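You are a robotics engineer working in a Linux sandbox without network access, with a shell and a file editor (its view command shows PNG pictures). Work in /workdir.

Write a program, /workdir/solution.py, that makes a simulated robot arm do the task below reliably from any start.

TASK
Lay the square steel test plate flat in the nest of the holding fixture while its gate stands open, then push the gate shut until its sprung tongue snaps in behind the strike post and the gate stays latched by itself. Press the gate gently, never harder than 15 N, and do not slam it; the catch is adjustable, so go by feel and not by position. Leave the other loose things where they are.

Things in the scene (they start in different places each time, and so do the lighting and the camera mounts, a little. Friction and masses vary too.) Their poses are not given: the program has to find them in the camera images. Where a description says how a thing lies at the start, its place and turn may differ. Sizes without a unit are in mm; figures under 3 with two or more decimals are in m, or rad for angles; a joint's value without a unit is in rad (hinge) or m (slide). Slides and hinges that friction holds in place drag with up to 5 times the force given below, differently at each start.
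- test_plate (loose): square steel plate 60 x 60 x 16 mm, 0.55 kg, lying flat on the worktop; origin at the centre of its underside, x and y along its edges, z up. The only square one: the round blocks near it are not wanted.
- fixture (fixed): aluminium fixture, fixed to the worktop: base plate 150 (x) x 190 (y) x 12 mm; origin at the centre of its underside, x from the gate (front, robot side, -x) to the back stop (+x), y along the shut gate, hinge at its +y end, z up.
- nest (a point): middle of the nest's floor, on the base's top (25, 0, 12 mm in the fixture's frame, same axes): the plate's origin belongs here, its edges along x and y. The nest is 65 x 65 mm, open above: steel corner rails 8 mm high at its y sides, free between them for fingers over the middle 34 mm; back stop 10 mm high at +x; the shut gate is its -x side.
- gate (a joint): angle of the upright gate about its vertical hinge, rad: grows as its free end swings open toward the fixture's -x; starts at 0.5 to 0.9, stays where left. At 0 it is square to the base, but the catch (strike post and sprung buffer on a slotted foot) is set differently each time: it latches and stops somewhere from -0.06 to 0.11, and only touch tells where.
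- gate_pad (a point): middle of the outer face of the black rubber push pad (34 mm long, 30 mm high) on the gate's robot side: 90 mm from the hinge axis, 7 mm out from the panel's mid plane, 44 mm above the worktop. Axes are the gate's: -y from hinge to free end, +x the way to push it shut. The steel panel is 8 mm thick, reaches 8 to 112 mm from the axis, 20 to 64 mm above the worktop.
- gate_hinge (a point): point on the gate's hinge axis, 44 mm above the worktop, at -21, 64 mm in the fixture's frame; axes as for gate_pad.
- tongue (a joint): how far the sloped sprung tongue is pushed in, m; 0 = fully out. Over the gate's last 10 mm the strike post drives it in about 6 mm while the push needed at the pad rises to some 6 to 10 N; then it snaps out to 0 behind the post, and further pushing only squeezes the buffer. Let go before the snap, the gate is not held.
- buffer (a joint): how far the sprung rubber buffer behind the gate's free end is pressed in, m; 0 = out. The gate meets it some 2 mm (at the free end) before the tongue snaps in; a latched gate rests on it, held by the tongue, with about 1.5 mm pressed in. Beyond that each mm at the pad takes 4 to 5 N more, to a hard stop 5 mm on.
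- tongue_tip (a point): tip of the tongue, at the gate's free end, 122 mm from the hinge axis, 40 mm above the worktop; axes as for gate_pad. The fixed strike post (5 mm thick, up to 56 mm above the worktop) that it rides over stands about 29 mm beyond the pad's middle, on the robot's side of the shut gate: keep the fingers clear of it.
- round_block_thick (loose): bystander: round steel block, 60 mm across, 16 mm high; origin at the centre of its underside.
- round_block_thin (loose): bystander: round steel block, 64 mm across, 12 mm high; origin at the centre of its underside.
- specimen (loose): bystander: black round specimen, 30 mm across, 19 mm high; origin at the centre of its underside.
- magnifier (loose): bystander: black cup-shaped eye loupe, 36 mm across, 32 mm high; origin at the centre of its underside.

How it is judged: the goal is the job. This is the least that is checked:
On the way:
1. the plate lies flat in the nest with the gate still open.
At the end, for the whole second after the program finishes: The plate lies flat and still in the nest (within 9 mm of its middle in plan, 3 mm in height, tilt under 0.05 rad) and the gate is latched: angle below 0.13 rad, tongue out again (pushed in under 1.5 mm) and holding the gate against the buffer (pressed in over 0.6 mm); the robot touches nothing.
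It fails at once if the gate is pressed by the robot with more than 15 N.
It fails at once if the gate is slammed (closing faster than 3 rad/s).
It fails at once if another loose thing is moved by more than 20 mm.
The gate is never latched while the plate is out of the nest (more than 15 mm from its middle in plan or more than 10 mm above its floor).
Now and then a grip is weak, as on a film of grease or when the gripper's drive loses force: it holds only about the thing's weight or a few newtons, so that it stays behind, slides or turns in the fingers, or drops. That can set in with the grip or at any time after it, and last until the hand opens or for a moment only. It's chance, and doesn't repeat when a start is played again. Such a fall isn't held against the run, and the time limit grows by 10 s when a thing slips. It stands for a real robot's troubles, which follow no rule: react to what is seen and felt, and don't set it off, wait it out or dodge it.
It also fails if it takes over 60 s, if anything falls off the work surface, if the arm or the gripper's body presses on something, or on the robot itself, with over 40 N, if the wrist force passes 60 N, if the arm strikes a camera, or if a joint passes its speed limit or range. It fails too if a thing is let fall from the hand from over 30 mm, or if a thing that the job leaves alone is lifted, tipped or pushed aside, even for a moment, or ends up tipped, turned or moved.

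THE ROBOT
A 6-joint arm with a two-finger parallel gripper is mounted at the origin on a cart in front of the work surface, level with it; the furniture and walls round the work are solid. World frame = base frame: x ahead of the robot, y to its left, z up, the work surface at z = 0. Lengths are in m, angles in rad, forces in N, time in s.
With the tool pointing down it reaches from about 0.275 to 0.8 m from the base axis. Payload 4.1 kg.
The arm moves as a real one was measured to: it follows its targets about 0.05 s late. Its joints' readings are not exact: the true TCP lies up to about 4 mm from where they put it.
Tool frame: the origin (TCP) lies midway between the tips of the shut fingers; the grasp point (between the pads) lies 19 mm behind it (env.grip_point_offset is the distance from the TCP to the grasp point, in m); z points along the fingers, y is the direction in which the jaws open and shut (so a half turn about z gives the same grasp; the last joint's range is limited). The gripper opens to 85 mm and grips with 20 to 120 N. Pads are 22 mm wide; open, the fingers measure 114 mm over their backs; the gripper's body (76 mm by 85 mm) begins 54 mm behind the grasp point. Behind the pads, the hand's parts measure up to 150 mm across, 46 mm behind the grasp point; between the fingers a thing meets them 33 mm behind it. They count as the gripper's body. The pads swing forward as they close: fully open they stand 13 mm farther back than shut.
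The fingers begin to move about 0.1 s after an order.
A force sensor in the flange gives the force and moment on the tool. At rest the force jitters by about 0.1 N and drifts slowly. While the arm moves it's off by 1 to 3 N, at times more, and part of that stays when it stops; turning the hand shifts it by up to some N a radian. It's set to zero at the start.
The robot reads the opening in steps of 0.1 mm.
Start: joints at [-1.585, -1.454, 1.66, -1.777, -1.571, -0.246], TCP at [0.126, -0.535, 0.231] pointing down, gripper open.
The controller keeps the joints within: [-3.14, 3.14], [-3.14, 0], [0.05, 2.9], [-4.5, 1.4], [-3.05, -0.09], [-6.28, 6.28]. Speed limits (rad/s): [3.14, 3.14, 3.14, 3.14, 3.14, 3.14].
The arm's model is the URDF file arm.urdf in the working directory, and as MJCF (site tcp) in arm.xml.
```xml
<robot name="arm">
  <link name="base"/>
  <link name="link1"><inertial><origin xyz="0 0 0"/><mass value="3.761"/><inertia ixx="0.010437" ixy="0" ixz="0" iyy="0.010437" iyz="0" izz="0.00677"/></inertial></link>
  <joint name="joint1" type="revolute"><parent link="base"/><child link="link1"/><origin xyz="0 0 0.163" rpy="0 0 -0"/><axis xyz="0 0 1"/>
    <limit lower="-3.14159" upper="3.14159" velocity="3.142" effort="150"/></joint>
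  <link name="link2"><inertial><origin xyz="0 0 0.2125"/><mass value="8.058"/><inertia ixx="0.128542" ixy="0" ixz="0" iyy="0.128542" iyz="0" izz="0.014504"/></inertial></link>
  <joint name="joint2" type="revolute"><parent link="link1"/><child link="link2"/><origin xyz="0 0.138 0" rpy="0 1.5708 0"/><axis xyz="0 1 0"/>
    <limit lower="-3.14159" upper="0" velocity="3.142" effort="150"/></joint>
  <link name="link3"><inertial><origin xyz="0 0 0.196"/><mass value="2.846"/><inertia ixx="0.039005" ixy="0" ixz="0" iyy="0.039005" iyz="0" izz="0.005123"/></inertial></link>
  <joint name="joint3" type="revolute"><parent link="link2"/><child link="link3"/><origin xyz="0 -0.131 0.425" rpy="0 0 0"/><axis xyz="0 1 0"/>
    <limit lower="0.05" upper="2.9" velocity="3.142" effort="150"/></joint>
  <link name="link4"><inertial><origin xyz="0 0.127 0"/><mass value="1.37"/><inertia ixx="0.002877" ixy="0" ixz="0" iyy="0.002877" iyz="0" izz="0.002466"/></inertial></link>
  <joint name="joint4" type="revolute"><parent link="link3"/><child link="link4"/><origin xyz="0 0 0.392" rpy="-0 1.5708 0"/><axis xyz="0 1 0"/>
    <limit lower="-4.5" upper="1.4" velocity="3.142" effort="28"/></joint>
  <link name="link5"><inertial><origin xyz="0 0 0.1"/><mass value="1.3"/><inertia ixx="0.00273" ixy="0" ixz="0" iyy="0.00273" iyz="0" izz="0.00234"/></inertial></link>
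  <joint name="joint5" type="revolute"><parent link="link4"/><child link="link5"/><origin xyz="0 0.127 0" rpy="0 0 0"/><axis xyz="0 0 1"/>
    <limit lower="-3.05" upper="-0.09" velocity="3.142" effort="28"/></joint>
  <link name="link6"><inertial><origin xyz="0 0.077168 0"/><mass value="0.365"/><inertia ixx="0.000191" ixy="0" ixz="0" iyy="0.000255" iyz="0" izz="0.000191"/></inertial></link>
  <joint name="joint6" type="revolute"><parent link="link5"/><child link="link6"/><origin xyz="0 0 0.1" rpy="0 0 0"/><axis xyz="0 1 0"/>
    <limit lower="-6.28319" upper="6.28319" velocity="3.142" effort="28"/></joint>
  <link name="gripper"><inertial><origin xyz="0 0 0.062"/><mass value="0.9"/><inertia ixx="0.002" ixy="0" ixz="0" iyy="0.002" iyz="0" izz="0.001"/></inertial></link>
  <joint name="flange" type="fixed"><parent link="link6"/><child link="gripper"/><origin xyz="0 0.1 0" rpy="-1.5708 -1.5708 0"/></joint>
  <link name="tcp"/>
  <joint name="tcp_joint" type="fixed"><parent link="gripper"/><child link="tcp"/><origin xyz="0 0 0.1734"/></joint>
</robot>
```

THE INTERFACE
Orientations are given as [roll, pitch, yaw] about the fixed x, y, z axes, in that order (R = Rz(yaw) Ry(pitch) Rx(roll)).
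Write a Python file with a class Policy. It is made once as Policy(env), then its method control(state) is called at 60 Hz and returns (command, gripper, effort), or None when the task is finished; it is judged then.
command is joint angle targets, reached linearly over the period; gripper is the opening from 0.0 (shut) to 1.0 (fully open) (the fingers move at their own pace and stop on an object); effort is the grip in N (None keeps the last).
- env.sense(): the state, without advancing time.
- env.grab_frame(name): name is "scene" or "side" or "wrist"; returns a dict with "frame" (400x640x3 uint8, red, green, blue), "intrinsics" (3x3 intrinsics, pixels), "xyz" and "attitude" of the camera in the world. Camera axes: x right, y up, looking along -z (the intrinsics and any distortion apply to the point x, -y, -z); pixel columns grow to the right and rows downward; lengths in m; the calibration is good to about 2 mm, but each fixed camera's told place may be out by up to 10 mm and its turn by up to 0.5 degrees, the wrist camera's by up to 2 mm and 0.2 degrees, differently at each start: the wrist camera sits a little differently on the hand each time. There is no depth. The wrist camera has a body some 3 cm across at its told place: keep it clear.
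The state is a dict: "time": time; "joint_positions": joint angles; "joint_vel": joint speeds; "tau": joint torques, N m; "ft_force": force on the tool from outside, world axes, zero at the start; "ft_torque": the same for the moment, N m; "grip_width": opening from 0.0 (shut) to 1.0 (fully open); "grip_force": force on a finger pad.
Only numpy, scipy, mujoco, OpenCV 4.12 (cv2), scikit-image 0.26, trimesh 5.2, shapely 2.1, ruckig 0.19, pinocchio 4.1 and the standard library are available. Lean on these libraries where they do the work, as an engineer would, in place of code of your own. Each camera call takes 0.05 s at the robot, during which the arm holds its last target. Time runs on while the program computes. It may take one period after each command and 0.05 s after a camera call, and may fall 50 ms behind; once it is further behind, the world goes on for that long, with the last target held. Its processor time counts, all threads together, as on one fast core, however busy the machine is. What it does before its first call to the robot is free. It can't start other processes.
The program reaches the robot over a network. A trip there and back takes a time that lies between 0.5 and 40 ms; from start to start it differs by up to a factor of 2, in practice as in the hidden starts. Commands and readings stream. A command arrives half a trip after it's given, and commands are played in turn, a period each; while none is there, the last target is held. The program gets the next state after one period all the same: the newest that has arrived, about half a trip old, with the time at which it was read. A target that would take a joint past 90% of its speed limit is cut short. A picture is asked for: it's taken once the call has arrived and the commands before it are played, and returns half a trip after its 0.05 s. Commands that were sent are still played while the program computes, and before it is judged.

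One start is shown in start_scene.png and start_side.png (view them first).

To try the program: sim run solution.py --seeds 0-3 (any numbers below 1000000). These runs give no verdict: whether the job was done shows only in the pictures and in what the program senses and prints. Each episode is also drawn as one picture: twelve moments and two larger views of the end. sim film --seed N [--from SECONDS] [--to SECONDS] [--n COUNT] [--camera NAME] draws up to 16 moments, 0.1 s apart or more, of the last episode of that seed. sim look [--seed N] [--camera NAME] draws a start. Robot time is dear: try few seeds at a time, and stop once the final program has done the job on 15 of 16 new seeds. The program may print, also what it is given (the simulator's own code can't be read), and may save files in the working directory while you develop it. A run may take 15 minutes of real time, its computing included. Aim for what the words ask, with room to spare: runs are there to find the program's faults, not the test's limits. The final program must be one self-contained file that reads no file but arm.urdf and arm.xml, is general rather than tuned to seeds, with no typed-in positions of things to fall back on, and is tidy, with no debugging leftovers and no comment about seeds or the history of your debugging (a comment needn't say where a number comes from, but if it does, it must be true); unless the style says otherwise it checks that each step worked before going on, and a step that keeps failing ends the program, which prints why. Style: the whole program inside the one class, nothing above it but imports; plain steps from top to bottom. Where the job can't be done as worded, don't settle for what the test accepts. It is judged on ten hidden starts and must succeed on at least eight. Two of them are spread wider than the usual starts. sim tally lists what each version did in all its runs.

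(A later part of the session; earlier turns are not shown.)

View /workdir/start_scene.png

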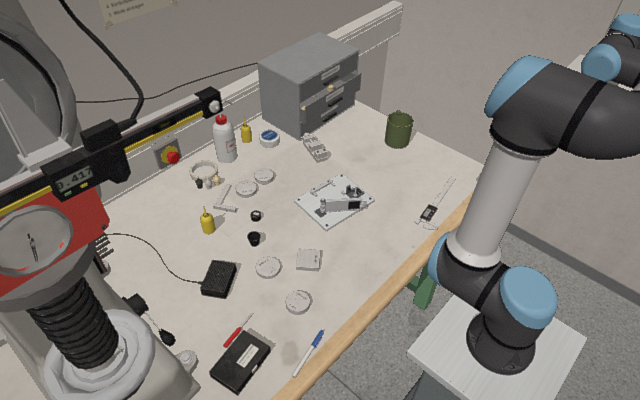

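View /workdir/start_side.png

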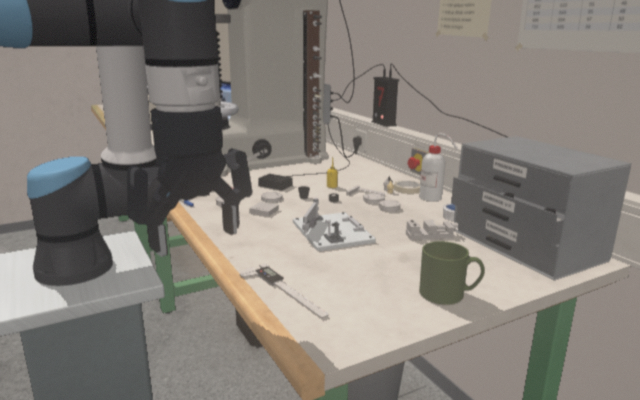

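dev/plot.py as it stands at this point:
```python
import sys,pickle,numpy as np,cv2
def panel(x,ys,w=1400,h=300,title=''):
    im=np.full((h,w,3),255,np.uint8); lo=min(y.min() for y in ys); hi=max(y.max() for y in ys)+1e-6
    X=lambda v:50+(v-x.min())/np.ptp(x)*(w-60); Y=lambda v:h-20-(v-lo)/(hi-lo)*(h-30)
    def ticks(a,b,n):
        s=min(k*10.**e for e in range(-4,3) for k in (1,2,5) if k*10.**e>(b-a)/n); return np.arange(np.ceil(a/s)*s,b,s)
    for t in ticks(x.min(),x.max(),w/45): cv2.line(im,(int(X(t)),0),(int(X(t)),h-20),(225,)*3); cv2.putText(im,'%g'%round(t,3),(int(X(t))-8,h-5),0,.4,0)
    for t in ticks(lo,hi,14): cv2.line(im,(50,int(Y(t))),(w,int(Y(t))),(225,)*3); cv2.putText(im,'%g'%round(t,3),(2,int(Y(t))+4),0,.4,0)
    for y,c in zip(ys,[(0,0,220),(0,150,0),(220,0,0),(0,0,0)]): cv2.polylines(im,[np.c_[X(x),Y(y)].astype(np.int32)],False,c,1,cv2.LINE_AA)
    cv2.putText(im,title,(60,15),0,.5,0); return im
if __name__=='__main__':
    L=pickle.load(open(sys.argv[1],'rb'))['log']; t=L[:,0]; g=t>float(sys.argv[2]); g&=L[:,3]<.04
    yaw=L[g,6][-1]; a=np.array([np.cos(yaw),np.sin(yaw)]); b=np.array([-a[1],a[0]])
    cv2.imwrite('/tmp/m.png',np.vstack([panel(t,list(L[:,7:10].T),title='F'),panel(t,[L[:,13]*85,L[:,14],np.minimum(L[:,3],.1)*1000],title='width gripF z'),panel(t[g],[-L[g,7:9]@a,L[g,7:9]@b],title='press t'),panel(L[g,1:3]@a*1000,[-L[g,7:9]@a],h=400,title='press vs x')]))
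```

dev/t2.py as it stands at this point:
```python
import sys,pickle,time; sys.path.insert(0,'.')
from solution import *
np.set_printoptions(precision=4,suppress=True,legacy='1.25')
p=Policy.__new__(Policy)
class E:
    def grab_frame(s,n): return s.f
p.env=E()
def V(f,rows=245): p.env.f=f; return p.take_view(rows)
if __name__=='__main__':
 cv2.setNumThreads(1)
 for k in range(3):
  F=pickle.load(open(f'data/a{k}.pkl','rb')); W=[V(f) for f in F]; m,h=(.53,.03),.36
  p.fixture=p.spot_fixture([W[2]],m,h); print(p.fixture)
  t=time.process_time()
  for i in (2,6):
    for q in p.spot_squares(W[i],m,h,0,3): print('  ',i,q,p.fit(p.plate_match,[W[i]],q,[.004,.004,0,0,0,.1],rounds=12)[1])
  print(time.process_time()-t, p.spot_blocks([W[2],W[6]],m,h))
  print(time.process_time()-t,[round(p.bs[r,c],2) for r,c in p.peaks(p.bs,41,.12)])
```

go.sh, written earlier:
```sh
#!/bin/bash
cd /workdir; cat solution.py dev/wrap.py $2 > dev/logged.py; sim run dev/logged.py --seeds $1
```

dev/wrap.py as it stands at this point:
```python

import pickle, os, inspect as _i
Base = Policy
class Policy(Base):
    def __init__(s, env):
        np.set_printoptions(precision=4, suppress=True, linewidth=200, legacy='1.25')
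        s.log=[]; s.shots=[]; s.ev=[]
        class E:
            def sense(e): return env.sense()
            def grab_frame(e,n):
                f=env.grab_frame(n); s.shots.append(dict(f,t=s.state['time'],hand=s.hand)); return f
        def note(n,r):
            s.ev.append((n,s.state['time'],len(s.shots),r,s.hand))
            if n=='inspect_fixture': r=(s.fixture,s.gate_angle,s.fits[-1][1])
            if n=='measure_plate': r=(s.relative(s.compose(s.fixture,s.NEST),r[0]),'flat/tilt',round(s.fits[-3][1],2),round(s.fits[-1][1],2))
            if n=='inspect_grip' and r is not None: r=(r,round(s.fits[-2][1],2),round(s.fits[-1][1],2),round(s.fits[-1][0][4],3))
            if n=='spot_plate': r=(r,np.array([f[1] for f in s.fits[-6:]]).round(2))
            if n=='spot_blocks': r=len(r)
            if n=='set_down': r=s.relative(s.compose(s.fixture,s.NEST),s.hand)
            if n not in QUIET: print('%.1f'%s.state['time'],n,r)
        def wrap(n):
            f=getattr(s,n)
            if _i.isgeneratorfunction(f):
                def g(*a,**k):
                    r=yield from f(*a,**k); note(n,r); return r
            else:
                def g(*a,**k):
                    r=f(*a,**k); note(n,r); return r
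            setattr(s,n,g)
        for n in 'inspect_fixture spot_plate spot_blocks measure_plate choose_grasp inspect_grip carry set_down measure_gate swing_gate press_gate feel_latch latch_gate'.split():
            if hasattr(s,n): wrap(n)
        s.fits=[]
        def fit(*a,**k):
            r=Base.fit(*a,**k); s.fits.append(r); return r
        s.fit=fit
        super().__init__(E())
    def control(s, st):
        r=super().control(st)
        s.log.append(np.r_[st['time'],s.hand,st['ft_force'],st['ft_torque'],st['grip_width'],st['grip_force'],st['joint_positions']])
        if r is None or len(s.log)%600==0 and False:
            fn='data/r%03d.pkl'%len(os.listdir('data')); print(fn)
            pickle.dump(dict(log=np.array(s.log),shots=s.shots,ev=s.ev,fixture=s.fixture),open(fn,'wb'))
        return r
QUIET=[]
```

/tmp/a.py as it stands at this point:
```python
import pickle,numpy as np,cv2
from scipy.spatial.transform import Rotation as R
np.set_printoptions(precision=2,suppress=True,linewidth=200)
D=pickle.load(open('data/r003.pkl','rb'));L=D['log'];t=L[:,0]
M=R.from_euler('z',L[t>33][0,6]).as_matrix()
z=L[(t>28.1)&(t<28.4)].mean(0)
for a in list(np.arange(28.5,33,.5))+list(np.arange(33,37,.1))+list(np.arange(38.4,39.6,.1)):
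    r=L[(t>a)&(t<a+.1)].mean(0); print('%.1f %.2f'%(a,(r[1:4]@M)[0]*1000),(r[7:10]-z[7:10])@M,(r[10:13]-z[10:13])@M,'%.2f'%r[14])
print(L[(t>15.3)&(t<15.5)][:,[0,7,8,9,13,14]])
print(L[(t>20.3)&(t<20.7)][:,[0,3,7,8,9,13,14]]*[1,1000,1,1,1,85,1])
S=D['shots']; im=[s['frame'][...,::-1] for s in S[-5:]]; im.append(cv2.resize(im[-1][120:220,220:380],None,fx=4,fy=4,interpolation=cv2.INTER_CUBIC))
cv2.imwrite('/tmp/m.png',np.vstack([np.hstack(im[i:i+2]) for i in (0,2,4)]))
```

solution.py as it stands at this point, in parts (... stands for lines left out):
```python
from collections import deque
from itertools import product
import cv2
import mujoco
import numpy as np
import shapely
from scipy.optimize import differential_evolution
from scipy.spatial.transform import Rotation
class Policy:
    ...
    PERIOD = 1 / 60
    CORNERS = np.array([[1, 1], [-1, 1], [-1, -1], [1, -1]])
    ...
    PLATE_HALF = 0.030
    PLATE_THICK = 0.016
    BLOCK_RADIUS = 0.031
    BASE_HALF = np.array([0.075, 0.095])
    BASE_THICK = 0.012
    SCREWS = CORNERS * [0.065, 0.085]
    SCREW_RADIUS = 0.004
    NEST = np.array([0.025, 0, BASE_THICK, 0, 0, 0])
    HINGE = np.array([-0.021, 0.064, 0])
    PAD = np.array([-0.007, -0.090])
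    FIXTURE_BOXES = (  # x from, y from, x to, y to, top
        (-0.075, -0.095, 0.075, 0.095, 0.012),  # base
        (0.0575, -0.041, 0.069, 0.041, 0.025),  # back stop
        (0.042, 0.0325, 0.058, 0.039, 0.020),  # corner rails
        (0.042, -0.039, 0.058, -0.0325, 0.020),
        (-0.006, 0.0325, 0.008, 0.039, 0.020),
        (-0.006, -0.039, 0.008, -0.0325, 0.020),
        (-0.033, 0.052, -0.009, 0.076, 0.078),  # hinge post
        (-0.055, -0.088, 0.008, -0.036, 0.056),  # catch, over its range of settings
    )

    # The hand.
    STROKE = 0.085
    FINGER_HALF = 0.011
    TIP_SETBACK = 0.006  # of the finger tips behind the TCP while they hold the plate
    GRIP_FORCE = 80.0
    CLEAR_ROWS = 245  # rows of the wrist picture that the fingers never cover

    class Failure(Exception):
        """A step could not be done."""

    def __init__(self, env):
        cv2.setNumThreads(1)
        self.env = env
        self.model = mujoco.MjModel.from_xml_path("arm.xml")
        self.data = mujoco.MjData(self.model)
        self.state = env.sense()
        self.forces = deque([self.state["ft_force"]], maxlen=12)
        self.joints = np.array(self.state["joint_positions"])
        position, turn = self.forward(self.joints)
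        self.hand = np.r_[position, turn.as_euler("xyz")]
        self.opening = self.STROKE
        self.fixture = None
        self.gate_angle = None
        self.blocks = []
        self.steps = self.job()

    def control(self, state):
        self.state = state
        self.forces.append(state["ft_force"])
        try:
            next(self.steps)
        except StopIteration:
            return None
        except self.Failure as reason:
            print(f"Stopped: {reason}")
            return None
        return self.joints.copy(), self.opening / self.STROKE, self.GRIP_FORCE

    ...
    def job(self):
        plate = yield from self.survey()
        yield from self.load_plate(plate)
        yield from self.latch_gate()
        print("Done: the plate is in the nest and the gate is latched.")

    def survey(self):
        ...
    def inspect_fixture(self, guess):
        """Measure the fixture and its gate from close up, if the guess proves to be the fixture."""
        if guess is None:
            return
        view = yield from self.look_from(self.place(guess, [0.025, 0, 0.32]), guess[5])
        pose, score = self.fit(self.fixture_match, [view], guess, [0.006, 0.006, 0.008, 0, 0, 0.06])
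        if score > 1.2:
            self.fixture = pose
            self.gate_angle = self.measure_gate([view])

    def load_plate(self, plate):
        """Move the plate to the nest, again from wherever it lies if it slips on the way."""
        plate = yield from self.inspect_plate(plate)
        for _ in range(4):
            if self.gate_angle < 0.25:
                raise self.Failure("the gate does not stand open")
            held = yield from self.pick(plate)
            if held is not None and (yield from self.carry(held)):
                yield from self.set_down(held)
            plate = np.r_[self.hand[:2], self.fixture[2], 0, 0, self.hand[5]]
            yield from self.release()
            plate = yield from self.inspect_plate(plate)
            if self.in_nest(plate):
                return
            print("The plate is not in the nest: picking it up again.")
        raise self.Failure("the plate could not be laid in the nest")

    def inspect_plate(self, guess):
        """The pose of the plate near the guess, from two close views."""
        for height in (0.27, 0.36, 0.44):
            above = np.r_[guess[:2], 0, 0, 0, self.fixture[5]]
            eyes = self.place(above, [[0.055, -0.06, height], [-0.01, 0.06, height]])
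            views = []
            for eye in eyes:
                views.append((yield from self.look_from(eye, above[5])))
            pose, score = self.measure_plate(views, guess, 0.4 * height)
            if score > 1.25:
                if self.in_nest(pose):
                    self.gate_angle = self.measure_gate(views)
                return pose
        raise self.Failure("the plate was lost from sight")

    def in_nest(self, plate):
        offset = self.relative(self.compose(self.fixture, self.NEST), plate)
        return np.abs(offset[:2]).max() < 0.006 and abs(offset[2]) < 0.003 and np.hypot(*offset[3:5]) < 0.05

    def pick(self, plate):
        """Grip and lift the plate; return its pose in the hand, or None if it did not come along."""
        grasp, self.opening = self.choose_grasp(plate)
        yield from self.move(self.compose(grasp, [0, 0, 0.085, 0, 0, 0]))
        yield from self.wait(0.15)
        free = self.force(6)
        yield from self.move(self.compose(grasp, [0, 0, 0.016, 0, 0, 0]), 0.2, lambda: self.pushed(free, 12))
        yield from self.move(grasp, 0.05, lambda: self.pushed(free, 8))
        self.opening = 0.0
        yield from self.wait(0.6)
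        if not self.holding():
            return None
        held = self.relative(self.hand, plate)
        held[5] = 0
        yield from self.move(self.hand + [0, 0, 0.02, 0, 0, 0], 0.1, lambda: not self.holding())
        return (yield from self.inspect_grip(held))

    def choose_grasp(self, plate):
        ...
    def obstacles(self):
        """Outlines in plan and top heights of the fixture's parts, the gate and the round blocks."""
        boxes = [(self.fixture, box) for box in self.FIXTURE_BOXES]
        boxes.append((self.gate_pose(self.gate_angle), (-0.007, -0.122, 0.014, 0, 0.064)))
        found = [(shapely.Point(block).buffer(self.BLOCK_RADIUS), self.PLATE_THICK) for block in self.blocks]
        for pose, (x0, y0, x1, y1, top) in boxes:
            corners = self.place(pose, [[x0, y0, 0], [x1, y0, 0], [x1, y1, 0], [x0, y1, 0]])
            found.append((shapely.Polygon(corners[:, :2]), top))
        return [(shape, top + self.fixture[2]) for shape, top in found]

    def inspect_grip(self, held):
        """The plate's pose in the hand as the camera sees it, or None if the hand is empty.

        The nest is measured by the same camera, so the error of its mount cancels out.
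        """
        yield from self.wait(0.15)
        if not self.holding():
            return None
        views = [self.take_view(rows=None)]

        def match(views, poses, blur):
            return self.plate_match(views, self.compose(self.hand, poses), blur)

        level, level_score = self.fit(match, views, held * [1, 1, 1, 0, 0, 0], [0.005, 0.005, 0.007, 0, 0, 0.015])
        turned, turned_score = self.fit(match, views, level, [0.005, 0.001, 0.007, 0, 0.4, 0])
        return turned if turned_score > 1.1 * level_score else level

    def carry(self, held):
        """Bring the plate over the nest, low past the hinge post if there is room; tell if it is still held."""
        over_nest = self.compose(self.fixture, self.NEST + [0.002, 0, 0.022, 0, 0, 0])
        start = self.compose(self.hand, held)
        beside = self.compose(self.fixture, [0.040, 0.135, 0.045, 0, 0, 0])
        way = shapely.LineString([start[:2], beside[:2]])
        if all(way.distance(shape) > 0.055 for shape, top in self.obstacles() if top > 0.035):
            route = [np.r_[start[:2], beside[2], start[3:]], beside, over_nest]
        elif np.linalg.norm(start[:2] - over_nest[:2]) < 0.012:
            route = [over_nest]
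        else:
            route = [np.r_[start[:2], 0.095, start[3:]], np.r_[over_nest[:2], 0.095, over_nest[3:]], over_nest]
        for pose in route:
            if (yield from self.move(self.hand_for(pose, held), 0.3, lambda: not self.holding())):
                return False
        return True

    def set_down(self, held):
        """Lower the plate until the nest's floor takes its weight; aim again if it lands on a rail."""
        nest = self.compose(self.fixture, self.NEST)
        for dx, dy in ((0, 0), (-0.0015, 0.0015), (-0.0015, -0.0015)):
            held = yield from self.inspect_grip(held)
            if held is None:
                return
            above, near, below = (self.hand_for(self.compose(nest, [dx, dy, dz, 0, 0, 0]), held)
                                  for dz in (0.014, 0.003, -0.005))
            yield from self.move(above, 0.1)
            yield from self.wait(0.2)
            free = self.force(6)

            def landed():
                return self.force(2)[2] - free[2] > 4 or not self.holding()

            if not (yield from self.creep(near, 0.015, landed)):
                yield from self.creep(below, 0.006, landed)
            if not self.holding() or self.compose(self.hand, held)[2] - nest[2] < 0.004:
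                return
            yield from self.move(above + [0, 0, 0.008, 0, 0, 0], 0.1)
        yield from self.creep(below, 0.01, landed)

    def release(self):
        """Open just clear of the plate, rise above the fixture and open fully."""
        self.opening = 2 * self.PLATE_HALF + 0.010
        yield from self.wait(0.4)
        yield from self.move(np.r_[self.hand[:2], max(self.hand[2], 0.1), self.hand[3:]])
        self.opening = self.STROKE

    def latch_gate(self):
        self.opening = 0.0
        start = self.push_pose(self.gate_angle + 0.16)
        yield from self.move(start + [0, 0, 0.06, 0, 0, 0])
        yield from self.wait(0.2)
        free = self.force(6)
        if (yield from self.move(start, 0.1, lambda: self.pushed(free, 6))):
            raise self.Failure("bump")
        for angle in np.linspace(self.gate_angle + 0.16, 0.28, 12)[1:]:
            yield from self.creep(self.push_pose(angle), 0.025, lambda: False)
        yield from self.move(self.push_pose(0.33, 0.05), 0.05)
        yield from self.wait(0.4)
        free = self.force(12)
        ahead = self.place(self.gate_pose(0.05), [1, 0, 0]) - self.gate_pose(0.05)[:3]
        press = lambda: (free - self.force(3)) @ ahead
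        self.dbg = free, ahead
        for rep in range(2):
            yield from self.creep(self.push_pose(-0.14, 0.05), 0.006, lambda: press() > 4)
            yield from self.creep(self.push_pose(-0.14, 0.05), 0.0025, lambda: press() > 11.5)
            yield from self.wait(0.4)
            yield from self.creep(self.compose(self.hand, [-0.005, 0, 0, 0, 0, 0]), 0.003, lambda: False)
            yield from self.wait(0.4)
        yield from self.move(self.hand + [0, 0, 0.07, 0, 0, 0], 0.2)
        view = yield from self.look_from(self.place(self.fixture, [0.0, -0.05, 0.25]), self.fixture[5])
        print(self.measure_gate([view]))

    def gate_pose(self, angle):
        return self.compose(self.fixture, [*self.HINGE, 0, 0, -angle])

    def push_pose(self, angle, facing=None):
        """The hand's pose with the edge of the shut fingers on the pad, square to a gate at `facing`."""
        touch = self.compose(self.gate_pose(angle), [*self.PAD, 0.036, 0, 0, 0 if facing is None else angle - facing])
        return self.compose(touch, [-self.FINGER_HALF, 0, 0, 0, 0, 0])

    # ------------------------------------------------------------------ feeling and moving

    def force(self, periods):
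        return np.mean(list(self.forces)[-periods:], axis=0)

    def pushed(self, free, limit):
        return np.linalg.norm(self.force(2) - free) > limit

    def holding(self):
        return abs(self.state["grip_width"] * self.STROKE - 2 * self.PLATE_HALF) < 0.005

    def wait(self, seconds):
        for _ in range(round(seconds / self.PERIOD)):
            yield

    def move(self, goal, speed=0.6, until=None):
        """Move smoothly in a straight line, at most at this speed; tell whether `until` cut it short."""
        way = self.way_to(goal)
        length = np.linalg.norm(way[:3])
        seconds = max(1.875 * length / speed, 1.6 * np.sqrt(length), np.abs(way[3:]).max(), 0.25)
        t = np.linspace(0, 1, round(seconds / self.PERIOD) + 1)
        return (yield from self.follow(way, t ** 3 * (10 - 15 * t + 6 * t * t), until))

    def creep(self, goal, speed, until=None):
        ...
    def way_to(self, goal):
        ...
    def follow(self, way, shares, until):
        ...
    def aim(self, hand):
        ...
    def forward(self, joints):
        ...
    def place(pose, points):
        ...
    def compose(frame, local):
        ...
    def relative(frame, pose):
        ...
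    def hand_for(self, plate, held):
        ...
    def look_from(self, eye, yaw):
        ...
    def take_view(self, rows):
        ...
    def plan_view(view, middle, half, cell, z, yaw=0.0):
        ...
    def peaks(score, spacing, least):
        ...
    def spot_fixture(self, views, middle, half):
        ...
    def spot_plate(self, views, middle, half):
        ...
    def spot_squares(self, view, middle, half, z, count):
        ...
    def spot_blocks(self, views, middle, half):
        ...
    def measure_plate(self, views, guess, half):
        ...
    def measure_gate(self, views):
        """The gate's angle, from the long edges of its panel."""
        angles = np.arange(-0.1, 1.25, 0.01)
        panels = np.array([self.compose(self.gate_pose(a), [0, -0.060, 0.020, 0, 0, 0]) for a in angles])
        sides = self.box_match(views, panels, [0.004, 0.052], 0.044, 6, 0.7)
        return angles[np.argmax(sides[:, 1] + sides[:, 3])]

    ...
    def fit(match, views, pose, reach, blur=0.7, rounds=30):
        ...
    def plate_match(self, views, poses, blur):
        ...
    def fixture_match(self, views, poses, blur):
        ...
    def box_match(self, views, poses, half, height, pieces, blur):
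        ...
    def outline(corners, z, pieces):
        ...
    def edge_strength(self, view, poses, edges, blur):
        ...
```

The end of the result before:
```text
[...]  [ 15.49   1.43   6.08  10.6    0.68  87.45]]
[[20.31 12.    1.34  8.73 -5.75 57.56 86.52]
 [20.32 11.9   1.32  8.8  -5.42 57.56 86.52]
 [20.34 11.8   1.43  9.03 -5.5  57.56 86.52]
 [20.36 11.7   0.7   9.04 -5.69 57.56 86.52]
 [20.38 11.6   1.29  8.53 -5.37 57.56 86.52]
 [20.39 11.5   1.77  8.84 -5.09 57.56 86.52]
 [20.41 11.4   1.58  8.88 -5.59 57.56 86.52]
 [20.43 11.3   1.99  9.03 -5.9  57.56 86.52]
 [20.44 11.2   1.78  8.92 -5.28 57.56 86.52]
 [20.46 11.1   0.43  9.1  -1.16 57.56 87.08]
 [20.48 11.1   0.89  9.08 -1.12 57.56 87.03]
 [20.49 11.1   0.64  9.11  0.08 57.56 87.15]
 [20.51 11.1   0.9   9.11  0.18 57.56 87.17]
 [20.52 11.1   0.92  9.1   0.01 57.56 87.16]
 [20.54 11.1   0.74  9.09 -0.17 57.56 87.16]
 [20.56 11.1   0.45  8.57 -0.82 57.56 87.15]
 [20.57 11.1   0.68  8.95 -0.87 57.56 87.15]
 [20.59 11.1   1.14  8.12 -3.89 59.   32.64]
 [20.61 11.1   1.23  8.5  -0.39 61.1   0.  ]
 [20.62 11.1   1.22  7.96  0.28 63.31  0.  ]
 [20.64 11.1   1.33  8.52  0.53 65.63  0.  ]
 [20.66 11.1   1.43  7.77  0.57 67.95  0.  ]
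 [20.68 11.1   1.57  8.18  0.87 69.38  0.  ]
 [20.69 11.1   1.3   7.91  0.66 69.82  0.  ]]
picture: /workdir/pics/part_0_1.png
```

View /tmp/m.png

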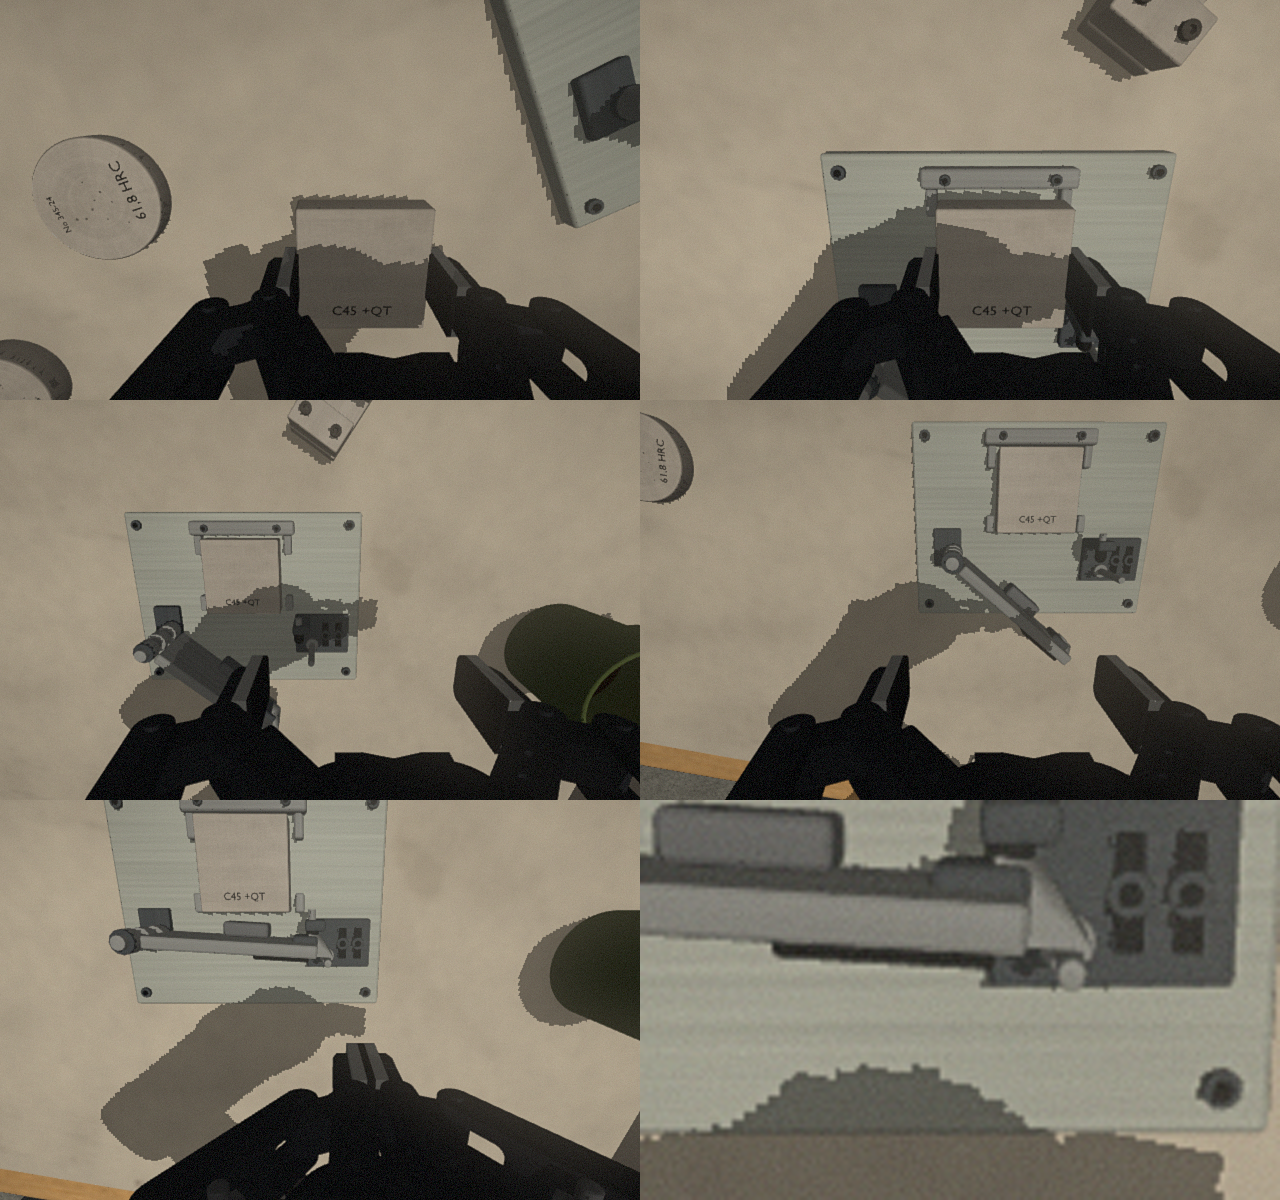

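```bash
cd /workdir; python - <<'E'
s=open('solution.py').read()
def rep(a,b):
    global s
    assert s.count(a)==1,a
    s=s.replace(a,b)
def span(a,b,new):
    global s
    i=s.index(a); j=s.index(b,i); s=s[:i]+new+s[j:]
span('    def latch_gate','    def gate_pose','''    def swing_gate(self):
        """Swing the gate with the shut fingers to just short of the catch, and back off it."""
        self.opening = 0.0
        first, last = self.gate_angle + 0.16, min(self.gate_angle, 0.30)
        yield from self.move(self.push_pose(first) + [0, 0, 0.06, 0, 0, 0])
        yield from self.wait(0.2)
        self.tare()
        if (yield from self.move(self.push_pose(first), 0.1, lambda: self.pushed(8))):
            raise self.Failure("the fingers met something on the way down to the gate")
        for angle in np.linspace(first, last, 16)[1:]:
            if (yield from self.creep(self.push_pose(angle), 0.025, lambda: self.pad_force()[0] < -10)):
                raise self.Failure("the gate does not swing freely")
        yield from self.move(self.push_pose(last + 0.05, self.PRESS_ANGLE), 0.05)
        yield from self.wait(0.4)
        self.tare()

    def latch_gate(self):
        """Press the gate home, let it go and make sure that the tongue holds it."""
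        crest = None
        for limit in (11.0, 12.5):
            crest = yield from self.press_gate(limit, crest)
            yield from self.creep(self.compose(self.hand, [-0.02, 0, 0, 0, 0, 0]), 0.004,
                                  lambda: self.pad_force()[0] > -0.5)
            latched = crest is not None and self.press_travel() > crest
            yield from self.move(self.compose(self.hand, [-0.005, 0, 0, 0, 0, 0]), 0.02)
            if latched:
                return
        yield from self.move(self.hand + [0, 0, 0.07, 0, 0, 0])
        raise self.Failure("the tongue was not felt to snap in within the force allowed")

    def press_gate(self, limit, crest):
        """Press until the tongue has gone over the post and the buffer pushes back, or to the force limit.

        Returns the travel at which the force crested as the tongue went over, or None.
        """
        end = self.press_travel(self.push_pose(-0.15, self.PRESS_ANGLE))
        peak, peak_at, trough = 0.0, 0.0, limit
        while self.press_travel() < end:
            force = self.pad_force()
            press = -force[0]
            if crest is None and press > peak:
                peak, peak_at = press, self.press_travel()
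            if peak > 3.5 and press < peak - 1.0:
                crest, trough = peak_at, min(trough, press)
            spare = min(max(trough + 6.0, 9.0) - press, limit - press, limit + 1.0 - np.linalg.norm(force))
            if spare <= 0:
                break
            # Slow down as the force builds, and give way sideways so that friction adds little to it.
            speed = np.r_[np.clip(0.0006 * spare, 0.001, 0.006), np.clip(0.00015 * force[1:], -0.0005, 0.0005)]
            self.aim(self.compose(self.hand, np.r_[speed * self.PERIOD, 0, 0, 0]))
            yield
        yield from self.wait(0.2)
        return crest

    def check_result(self):
        """Leave the gate and see that it has stayed shut with the plate behind it."""
        yield from self.move(self.hand + [0, 0, 0.06, 0, 0, 0], 0.2)
        nest = self.compose(self.fixture, self.NEST)
        plate = yield from self.inspect_plate(nest)
        if not self.in_nest(plate) or self.gate_angle > 0.16:
            raise self.Failure("the gate is not seen shut with the plate in the nest")

    def press_travel(self, hand=None):
        """How far along the line of the last push the hand is."""
        return self.relative(self.gate_pose(self.PRESS_ANGLE), self.hand if hand is None else hand)[0]

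''')
rep('''        yield from self.latch_gate()
''','''        yield from self.swing_gate()
        yield from self.latch_gate()
        yield from self.check_result()
''')
rep('''    FIXTURE_BOXES''' + ' = (','''    PRESS_ANGLE = 0.08  # the last, straight push is square to a gate at this angle
    FIXTURE_BOXES = (''')
rep('''    GRIP_FORCE = 80.0
''','''    GRIP_FORCE = 80.0
    PUSH_LEVER = 0.25  # moment read per newton of push at the gate's pad
''')
rep('''deque([self.state["ft_force"]], maxlen=12)''','''deque(maxlen=8)
        self.zero = np.zeros(6)''')
rep('''self.forces.append(state["ft_force"])''','''self.forces.append(np.r_[state["ft_force"], state["ft_torque"]])''')
span('    def force(self','    def holding','''    def tare(self):
        self.zero = np.mean(self.forces, axis=0)

    def felt(self):
        """Force and moment on the hand, counted from the last tare."""
        return (self.forces[-1] + self.forces[-2]) / 2 - self.zero

    def pushed(self, limit):
        return np.linalg.norm(self.felt()[:3]) > limit

    def pad_force(self):
        """The gate's force on the fingers in the hand's axes; its level part comes from the steadier moment."""
        felt = self.felt()
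        force = [-felt[4] / self.PUSH_LEVER, felt[3] / self.PUSH_LEVER, felt[2]]
        return Rotation.from_euler("z", -self.hand[5]).apply(force)

''')
s=s.replace('self.forces','self.readings')
span('''        free = self.force(6)
        yield from self.move(self.compose(grasp''','''        if not self.holding():''','''        self.tare()
        for height, speed in ((0.016, 0.2), (0, 0.04)):
            if (yield from self.move(self.compose(grasp, [0, 0, height, 0, 0, 0]), speed, lambda: self.pushed(10))):
                yield from self.move(self.compose(self.hand, [0, 0, 0.006, 0, 0, 0]))
                break
        for self.opening in np.linspace(self.opening, 2 * self.PLATE_HALF - 0.010, 40):
            yield
        yield from self.wait(0.2)
''')
rep('''            free = self.force(6)

            def landed():
                return self.force(2)[2] - free[2] > 4 or not self.holding()

''','''            self.tare()
''')
span('    def set_down','        for dx, dy','''    def set_down(self, held):
        """Lower the plate until it lands, aiming again if that is on a rail; tell if it reached the floor."""
        nest = self.compose(self.fixture, self.NEST)

        def landed():
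            return self.felt()[2] > 4 or not self.holding()

''')
rep('''            if held is None:
                return
''','''            if held is None:
                return False
''')
rep('''nest[2] < 0.004:
                return
''','''nest[2] < 0.004:
                return self.holding()
''')
rep('''        yield from self.creep(below, 0.01, landed)
''','''        yield from self.creep(below, 0.01, landed)
        return False
''')
rep('''            if held is not None and (yield from self.carry(held)):
                yield from self.set_down(held)
''','''            seated = held is not None and (yield from self.carry(held)) and (yield from self.set_down(held))
''')
rep('''            if self.in_nest(plate):
                return
            print("The plate is not in the nest:''','''            if seated and self.in_nest(plate):
                return
            print("The plate was not seated in the nest:''')
rep('''                if self.in_nest(pose):
                    self.gate_angle = self.measure_gate(views)
''','''                self.measure_gate(views)
''')
rep("            self.gate_angle = self.measure_gate([view])\n","""            self.measure_gate([view])
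            if self.gate_angle is None:
                raise self.Failure("the gate was not found")
""")
rep('''"""The gate's angle, from the long edges of its panel."""''','''"""Update the gate's angle from the long edges of its panel, if the views show them."""''')
rep('''        sides = self.box_match(views, panels, [0.004, 0.052], 0.044, 6, 0.7)
        return angles[np.argmax(sides[:, 1] + sides[:, 3])]
''','''        scores = np.max([self.box_match([view], panels, [0.004, 0.052], 0.044, 6, 0.7)[:, 1::2].mean(axis=1)
                         for view in views], axis=0)
        if scores.max() > 1.25:
            self.gate_angle = angles[scores.argmax()]
        return round(self.gate_angle,2), scores.max().round(2) #DBG
''')
rep("return np.abs(offset[:2]).max() < 0.006 and abs(offset[2]) < 0.003 and","return np.abs(offset[:3]).max() < 0.005 and")
rep("held * [1, 1, 1, 0, 0, 0], [0.005, 0.005, 0.007, 0, 0, 0.015])","guess, [0.005, 0.005, 0.009, 0, 0, 0.015])")
rep("        level, level_score =","        guess = np.r_[held[:2], held[2] - 0.004, 0, 0, 0]\n        level, level_score =")
rep("[0.002, 0, 0.022, 0, 0, 0]","[0.001, 0, 0.026, 0, 0, 0]")
rep("[0.040, 0.135, 0.045,","[0.036, 0.135, 0.045,")
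rep("speed=0.6,","speed=0.55,")
rep("np.abs(way[3:]).max(), 0.25)","1.2 * np.abs(way[3:]).max(), 0.25)")
open('solution.py','w').write(s)
E
cat > dev/gp.py <<'E'
import sys; sys.path.insert(0,'dev')
from plot import *
P=[]
for fn in sys.argv[1:]:
    D=pickle.load(open(fn,'rb'));L=D['log'];t=L[:,0]
    t0=[e[1] for e in D['ev'] if e[0]=='swing_gate']
    if not t0: continue
    t0=t0[0]; z=L[(t>t0-.13)&(t<=t0)].mean(0); g=(t>t0)&(L[:,3]<.045); A=L[g]-z
    a=np.array([np.cos(z[6]),np.sin(z[6])]); b=np.array([-a[1],a[0]])
    px=A[:,10:12]@b/.25; py=A[:,10:12]@a/.25; fx=-A[:,7:9]@a
    sm=lambda v:np.convolve(v,np.ones(3)/3,'same')
    print(fn,'peak via moment %.1f total %.1f | force sensor total %.1f | 2*pad %.1f'%(px.max(),sm(np.sqrt(px**2+py**2+A[:,9]**2)).max(),sm(np.linalg.norm(A[:,7:10],axis=1)).max(),2*L[g,14].max()),'swing 2*pad %.1f'%(2*L[(t>t0-4)&(t<t0),14].max()))
    P.append(panel(A[:,1:3]@a*1000,[px,py,A[:,9],fx],w=700,h=280,title=fn))
if len(P)%2: P.append(P[0]*0)
cv2.imwrite('/tmp/m.png',np.vstack([np.hstack(P[i:i+2]) for i in range(0,len(P),2)]))
E
dev/go.sh 2-5; ls data; python dev/gp.py data/r00[4-9].pkl
```

View /tmp/m.png

```text
seed 2: ran (36.49 s, 2.15 s of it while the program computed)
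  peaks (forces smoothed over 0.04 s; joint_speed as a share of its limit): {'wrist_N': 15.59, 'joint_speed': 0.57}
  printed:
    3.2 measure_gate (0.62, 2.28)
    3.2 inspect_fixture (array([ 0.6145, -0.0734, -0.0016,  0.    ,  0.    , -0.2096]), 0.6199999999999997, 2.1718661934137344)
    4.4 spot_plate (array([ 0.5305,  0.1681, -0.0016,  0.    ,  0.    ,  0.5321]), array([1.82, 1.2 , 1.1 , 1.82, 1.02, 1.17]))
    4.4 spot_blocks 2
    6.9 measure_plate (array([-0.1575,  0.2188, -0.014 ,  0.    ,  0.    ,  0.747 ]), 'flat/tilt', 2.11, 2.2)
    6.9 measure_gate (0.6, 2.26)
    6.9 choose_grasp (array([ 0.5305,  0.1682, -0.0056,  0.    ,  0.    ,  0.5373]), 0.076)
    11.2 inspect_grip (array([-0.0017,  0.    ,  0.0006,  0.    ,  0.    ,  0.0023]), 2.32, 2.48, 0.026)
    13.6 carry True
    13.7 inspect_grip (array([-0.0018,  0.0001,  0.0003,  0.    ,  0.    ,  0.002 ]), 2.24, 2.3, 0.032)
    16.0 set_down [ 0.0018 -0.0001 -0.0028  0.      0.     -0.002 ]
    18.4 measure_plate (array([ 0.0006, -0.0003, -0.001 ,  0.    ,  0.    ,  1.5668]), 'flat/tilt', 2.34, 2.45)
    18.4 measure_gate (0.61, 2.11)
    23.5 swing_gate None
    31.7 press_gate -0.013196095272145327
    32.7 latch_gate None
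    34.8 measure_plate (array([ 0.0011, -0.0005, -0.0017, -0.0193,  0.0718,  1.5671]), 'flat/tilt', 2.23, 2.43)
    34.8 measure_gate (0.01, 2.61)
    Stopped: the gate is not seen shut with the plate in the nest
    data/r006.pkl
seed 3: ran (35.1 s, 2.04 s of it while the program computed)
  peaks (forces smoothed over 0.04 s; joint_speed as a share of its limit): {'wrist_N': 13.85, 'joint_speed': 0.46}
  printed:
    3.2 measure_gate (0.8, 1.58)
    3.2 inspect_fixture (array([ 0.6152, -0.1153, -0.0003,  0.    ,  0.    ,  0.0381]), 0.7999999999999996, 2.123347520828247)
    4.6 spot_plate (array([ 0.4891,  0.205 , -0.0003,  0.    ,  0.    ,  1.3381]), array([2.27, 0.98, 1.31, 1.85, 1.37, 1.52]))
    4.6 spot_blocks 2
    7.0 measure_plate (array([-0.1388,  0.3219, -0.0134,  0.    ,  0.    ,  1.303 ]), 'flat/tilt', 1.96, 1.96)
    7.0 measure_gate (0.8, 0.61)
    7.0 choose_grasp (array([ 0.4893,  0.202 , -0.0037,  0.    ,  0.    , -0.2296]), 0.076)
    10.8 inspect_grip (array([ 0.0002,  0.0003,  0.0005,  0.    ,  0.    , -0.008 ]), 1.56, 1.62, 0.029)
    13.6 carry True
    13.8 inspect_grip (array([-0.    ,  0.0004,  0.0001,  0.    ,  0.    ,  0.0128]), 1.48, 1.55, 0.031)
    15.9 set_down [ 0.     -0.0004 -0.0022  0.      0.     -0.0128]
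    18.3 measure_plate (array([ 0.0002,  0.0003,  0.0007,  0.    ,  0.    , -0.0133]), 'flat/tilt', 2.08, 2.14)
    18.3 measure_gate (0.8, 1.14)
    24.4 swing_gate None
    30.4 press_gate -0.021485742583059103
    31.3 latch_gate None
    33.4 measure_plate (array([ 0.0001, -0.0007, -0.0014,  0.    ,  0.    , -0.0147]), 'flat/tilt', 2.02, 2.08)
    33.4 measure_gate (0.08, 2.1)
    Done: the plate is in the nest and the gate is latched.
    data/r005.pkl
seed 4: ran (36.24 s, 2.03 s of it while the program computed)
  peaks (forces smoothed over 0.04 s; joint_speed as a share of its limit): {'wrist_N': 15.53, 'joint_speed': 0.51}
  printed:
    3.2 measure_gate (0.84, 2.05)
    3.2 inspect_fixture (array([ 0.5672, -0.0254, -0.0031,  0.    ,  0.    , -0.2131]), 0.8399999999999995, 1.990233987569809)
    4.3 spot_plate (array([ 0.4654,  0.2101, -0.0031,  0.    ,  0.    ,  0.0869]), array([2.1 , 1.1 , 0.88, 1.85, 1.35, 0.85]))
    4.3 spot_blocks 2
    6.7 measure_plate (array([-0.1722,  0.2061, -0.0107,  0.    ,  0.    ,  0.2951]), 'flat/tilt', 1.89, 1.92)
    6.7 measure_gate (0.83, 1.9)
    6.7 choose_grasp (array([ 0.467 ,  0.2072, -0.0038,  0.    ,  0.    ,  0.082 ]), 0.076)
    10.6 inspect_grip (array([-0.0002,  0.0004, -0.0015,  0.    ,  0.    , -0.0083]), 1.74, 1.82, 0.028)
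    13.1 carry True
    13.2 inspect_grip (array([-0.0003,  0.0001, -0.0023,  0.    ,  0.    , -0.0027]), 1.94, 2.08, 0.053)
    15.4 set_down [ 0.0003 -0.0001  0.0003  0.      0.      0.0027]
    17.8 measure_plate (array([0.0001, 0.0002, 0.0003, 0.    , 0.    , 0.0169]), 'flat/tilt', 2.29, 2.39)
    17.8 measure_gate (0.84, 1.54)
    24.1 swing_gate None
    31.4 press_gate -0.014920483445971985
    32.5 latch_gate None
    34.5 measure_plate (array([ 0.    , -0.0006, -0.0001,  0.    ,  0.    ,  1.5808]), 'flat/tilt', 2.34, 2.4)
    34.5 measure_gate (-0.0, 2.31)
    Done: the plate is in the nest and the gate is latched.
    data/r007.pkl
seed 5: ran (34.02 s, 2.11 s of it while the program computed)
  peaks (forces smoothed over 0.04 s; joint_speed as a share of its limit): {'wrist_N': 14.56, 'joint_speed': 0.63}
  printed:
    3.2 measure_gate (0.51, 2.43)
    3.2 inspect_fixture (array([ 0.6309, -0.0805, -0.0029,  0.    ,  0.    , -0.1131]), 0.5099999999999997, 2.0889966040849686)
    4.5 spot_plate (array([ 0.4085,  0.2532, -0.0029,  0.    ,  0.    ,  0.4098]), array([1.45, 1.03, 1.04, 1.64, 1.31, 0.87]))
    4.5 spot_blocks 2
    6.9 measure_plate (array([-0.2834,  0.3066, -0.0119,  0.    ,  0.    ,  0.5263]), 'flat/tilt', 1.93, 2.04)
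    6.9 measure_gate (0.51, 0.5)
    6.9 choose_grasp (array([ 0.4087,  0.2534, -0.0049,  0.    ,  0.    ,  0.4132]), 0.076)
    10.9 inspect_grip (array([ 0.0001, -0.0002, -0.0007,  0.    ,  0.    , -0.0035]), 2.1, 2.24, 0.035)
    14.3 carry True
    14.5 inspect_grip (array([ 0.0004, -0.0003, -0.0005,  0.    ,  0.    , -0.0123]), 2.23, 2.36, 0.052)
    16.5 set_down [-0.0004  0.0003 -0.0009  0.      0.      0.0123]
    18.9 measure_plate (array([-0.0004, -0.0007,  0.0005,  0.    ,  0.    ,  1.5757]), 'flat/tilt', 2.24, 2.34)
    18.9 measure_gate (0.51, 2.25)
    23.7 swing_gate None
    29.4 press_gate -0.0236931147248715
    30.2 latch_gate None
    32.3 measure_plate (array([-0.0003, -0.0007,  0.0005,  0.    ,  0.    ,  0.007 ]), 'flat/tilt', 2.25, 2.32)
    32.3 measure_gate (0.1, 2.49)
    Done: the plate is in the nest and the gate is latched.
    data/r004.pkl
seed 2 drawn, picture: /workdir/pics/film_9_2.png
seed 3 drawn, picture: /workdir/pics/film_9_3.png
seed 4 drawn, picture: /workdir/pics/film_9_4.png
seed 5 drawn, picture: /workdir/pics/film_9_5.png
4 run
a0.pkl
a1.pkl
a2.pkl
r003.pkl
r004.pkl
r005.pkl
r006.pkl
r007.pkl
data/r004.pkl peak via moment 9.2 total 9.4 | force sensor total 9.8 | 2*pad 8.7 swing 2*pad 1.8
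data/r005.pkl peak via moment 9.1 total 9.4 | force sensor total 9.8 | 2*pad 8.7 swing 2*pad 2.2
data/r006.pkl peak via moment 9.2 total 9.3 | force sensor total 9.5 | 2*pad 8.9 swing 2*pad 2.3
data/r007.pkl peak via moment 9.1 total 9.2 | force sensor total 9.9 | 2*pad 8.8 swing 2*pad 0.7
```

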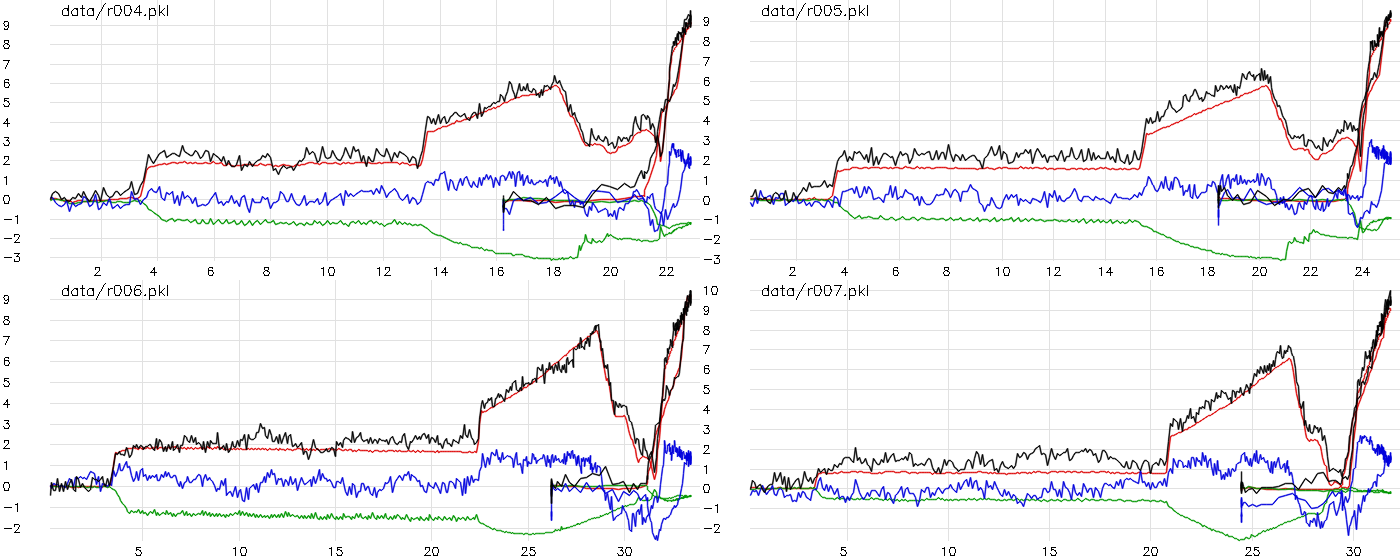

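```bash
cd /workdir; cat > dev/t3.py <<'E'
import sys; sys.path.insert(0,'dev')
from t2 import *
cv2.setNumThreads(1)
def crop(f,pose,n=70):
    v=V(f); P=p.place(pose,np.vstack([np.c_[p.CORNERS*.03,[z]*4] for z in(.016,0)])); u=(P-v['eye'])@v['to_pixels'].T; u=u[:,:2]/u[:,2:]
    c=u.mean(0); k=320/(2*n); im=cv2.warpAffine(f['frame'][...,::-1].copy(),np.array([[k,0,160-k*c[0]],[0,k,160-k*c[1]]]),(320,320),flags=cv2.INTER_CUBIC)
    im=cv2.convertScaleAbs(im,alpha=1.25)
    for i,a in enumerate((u-c)*k+160): cv2.circle(im,tuple(int(round(x)) for x in a),2,(0,0,255) if i<4 else (255,0,0),-1)
    return im
def sheet(I,w=4):
    while len(I)%w: I.append(I[0]*0)
    cv2.imwrite('/tmp/m.png',np.vstack([np.hstack(I[i:i+w]) for i in range(0,len(I),w)]))
if __name__=='__main__':
  I=[]
  for fn in sys.argv[1:]:
    D=pickle.load(open(fn,'rb'))
    for n,t,k,r,h in D['ev']:
        if n=='measure_plate': I+=[crop(D['shots'][j],r[0]) for j in (k-2,k-1)]
        if n=='inspect_grip' and r is not None: I.append(crop(D['shots'][k-1],p.compose(h,r),100))
  sheet(I)
E
python dev/t3.py data/r006.pkl data/r005.pkl
```

View /tmp/m.png

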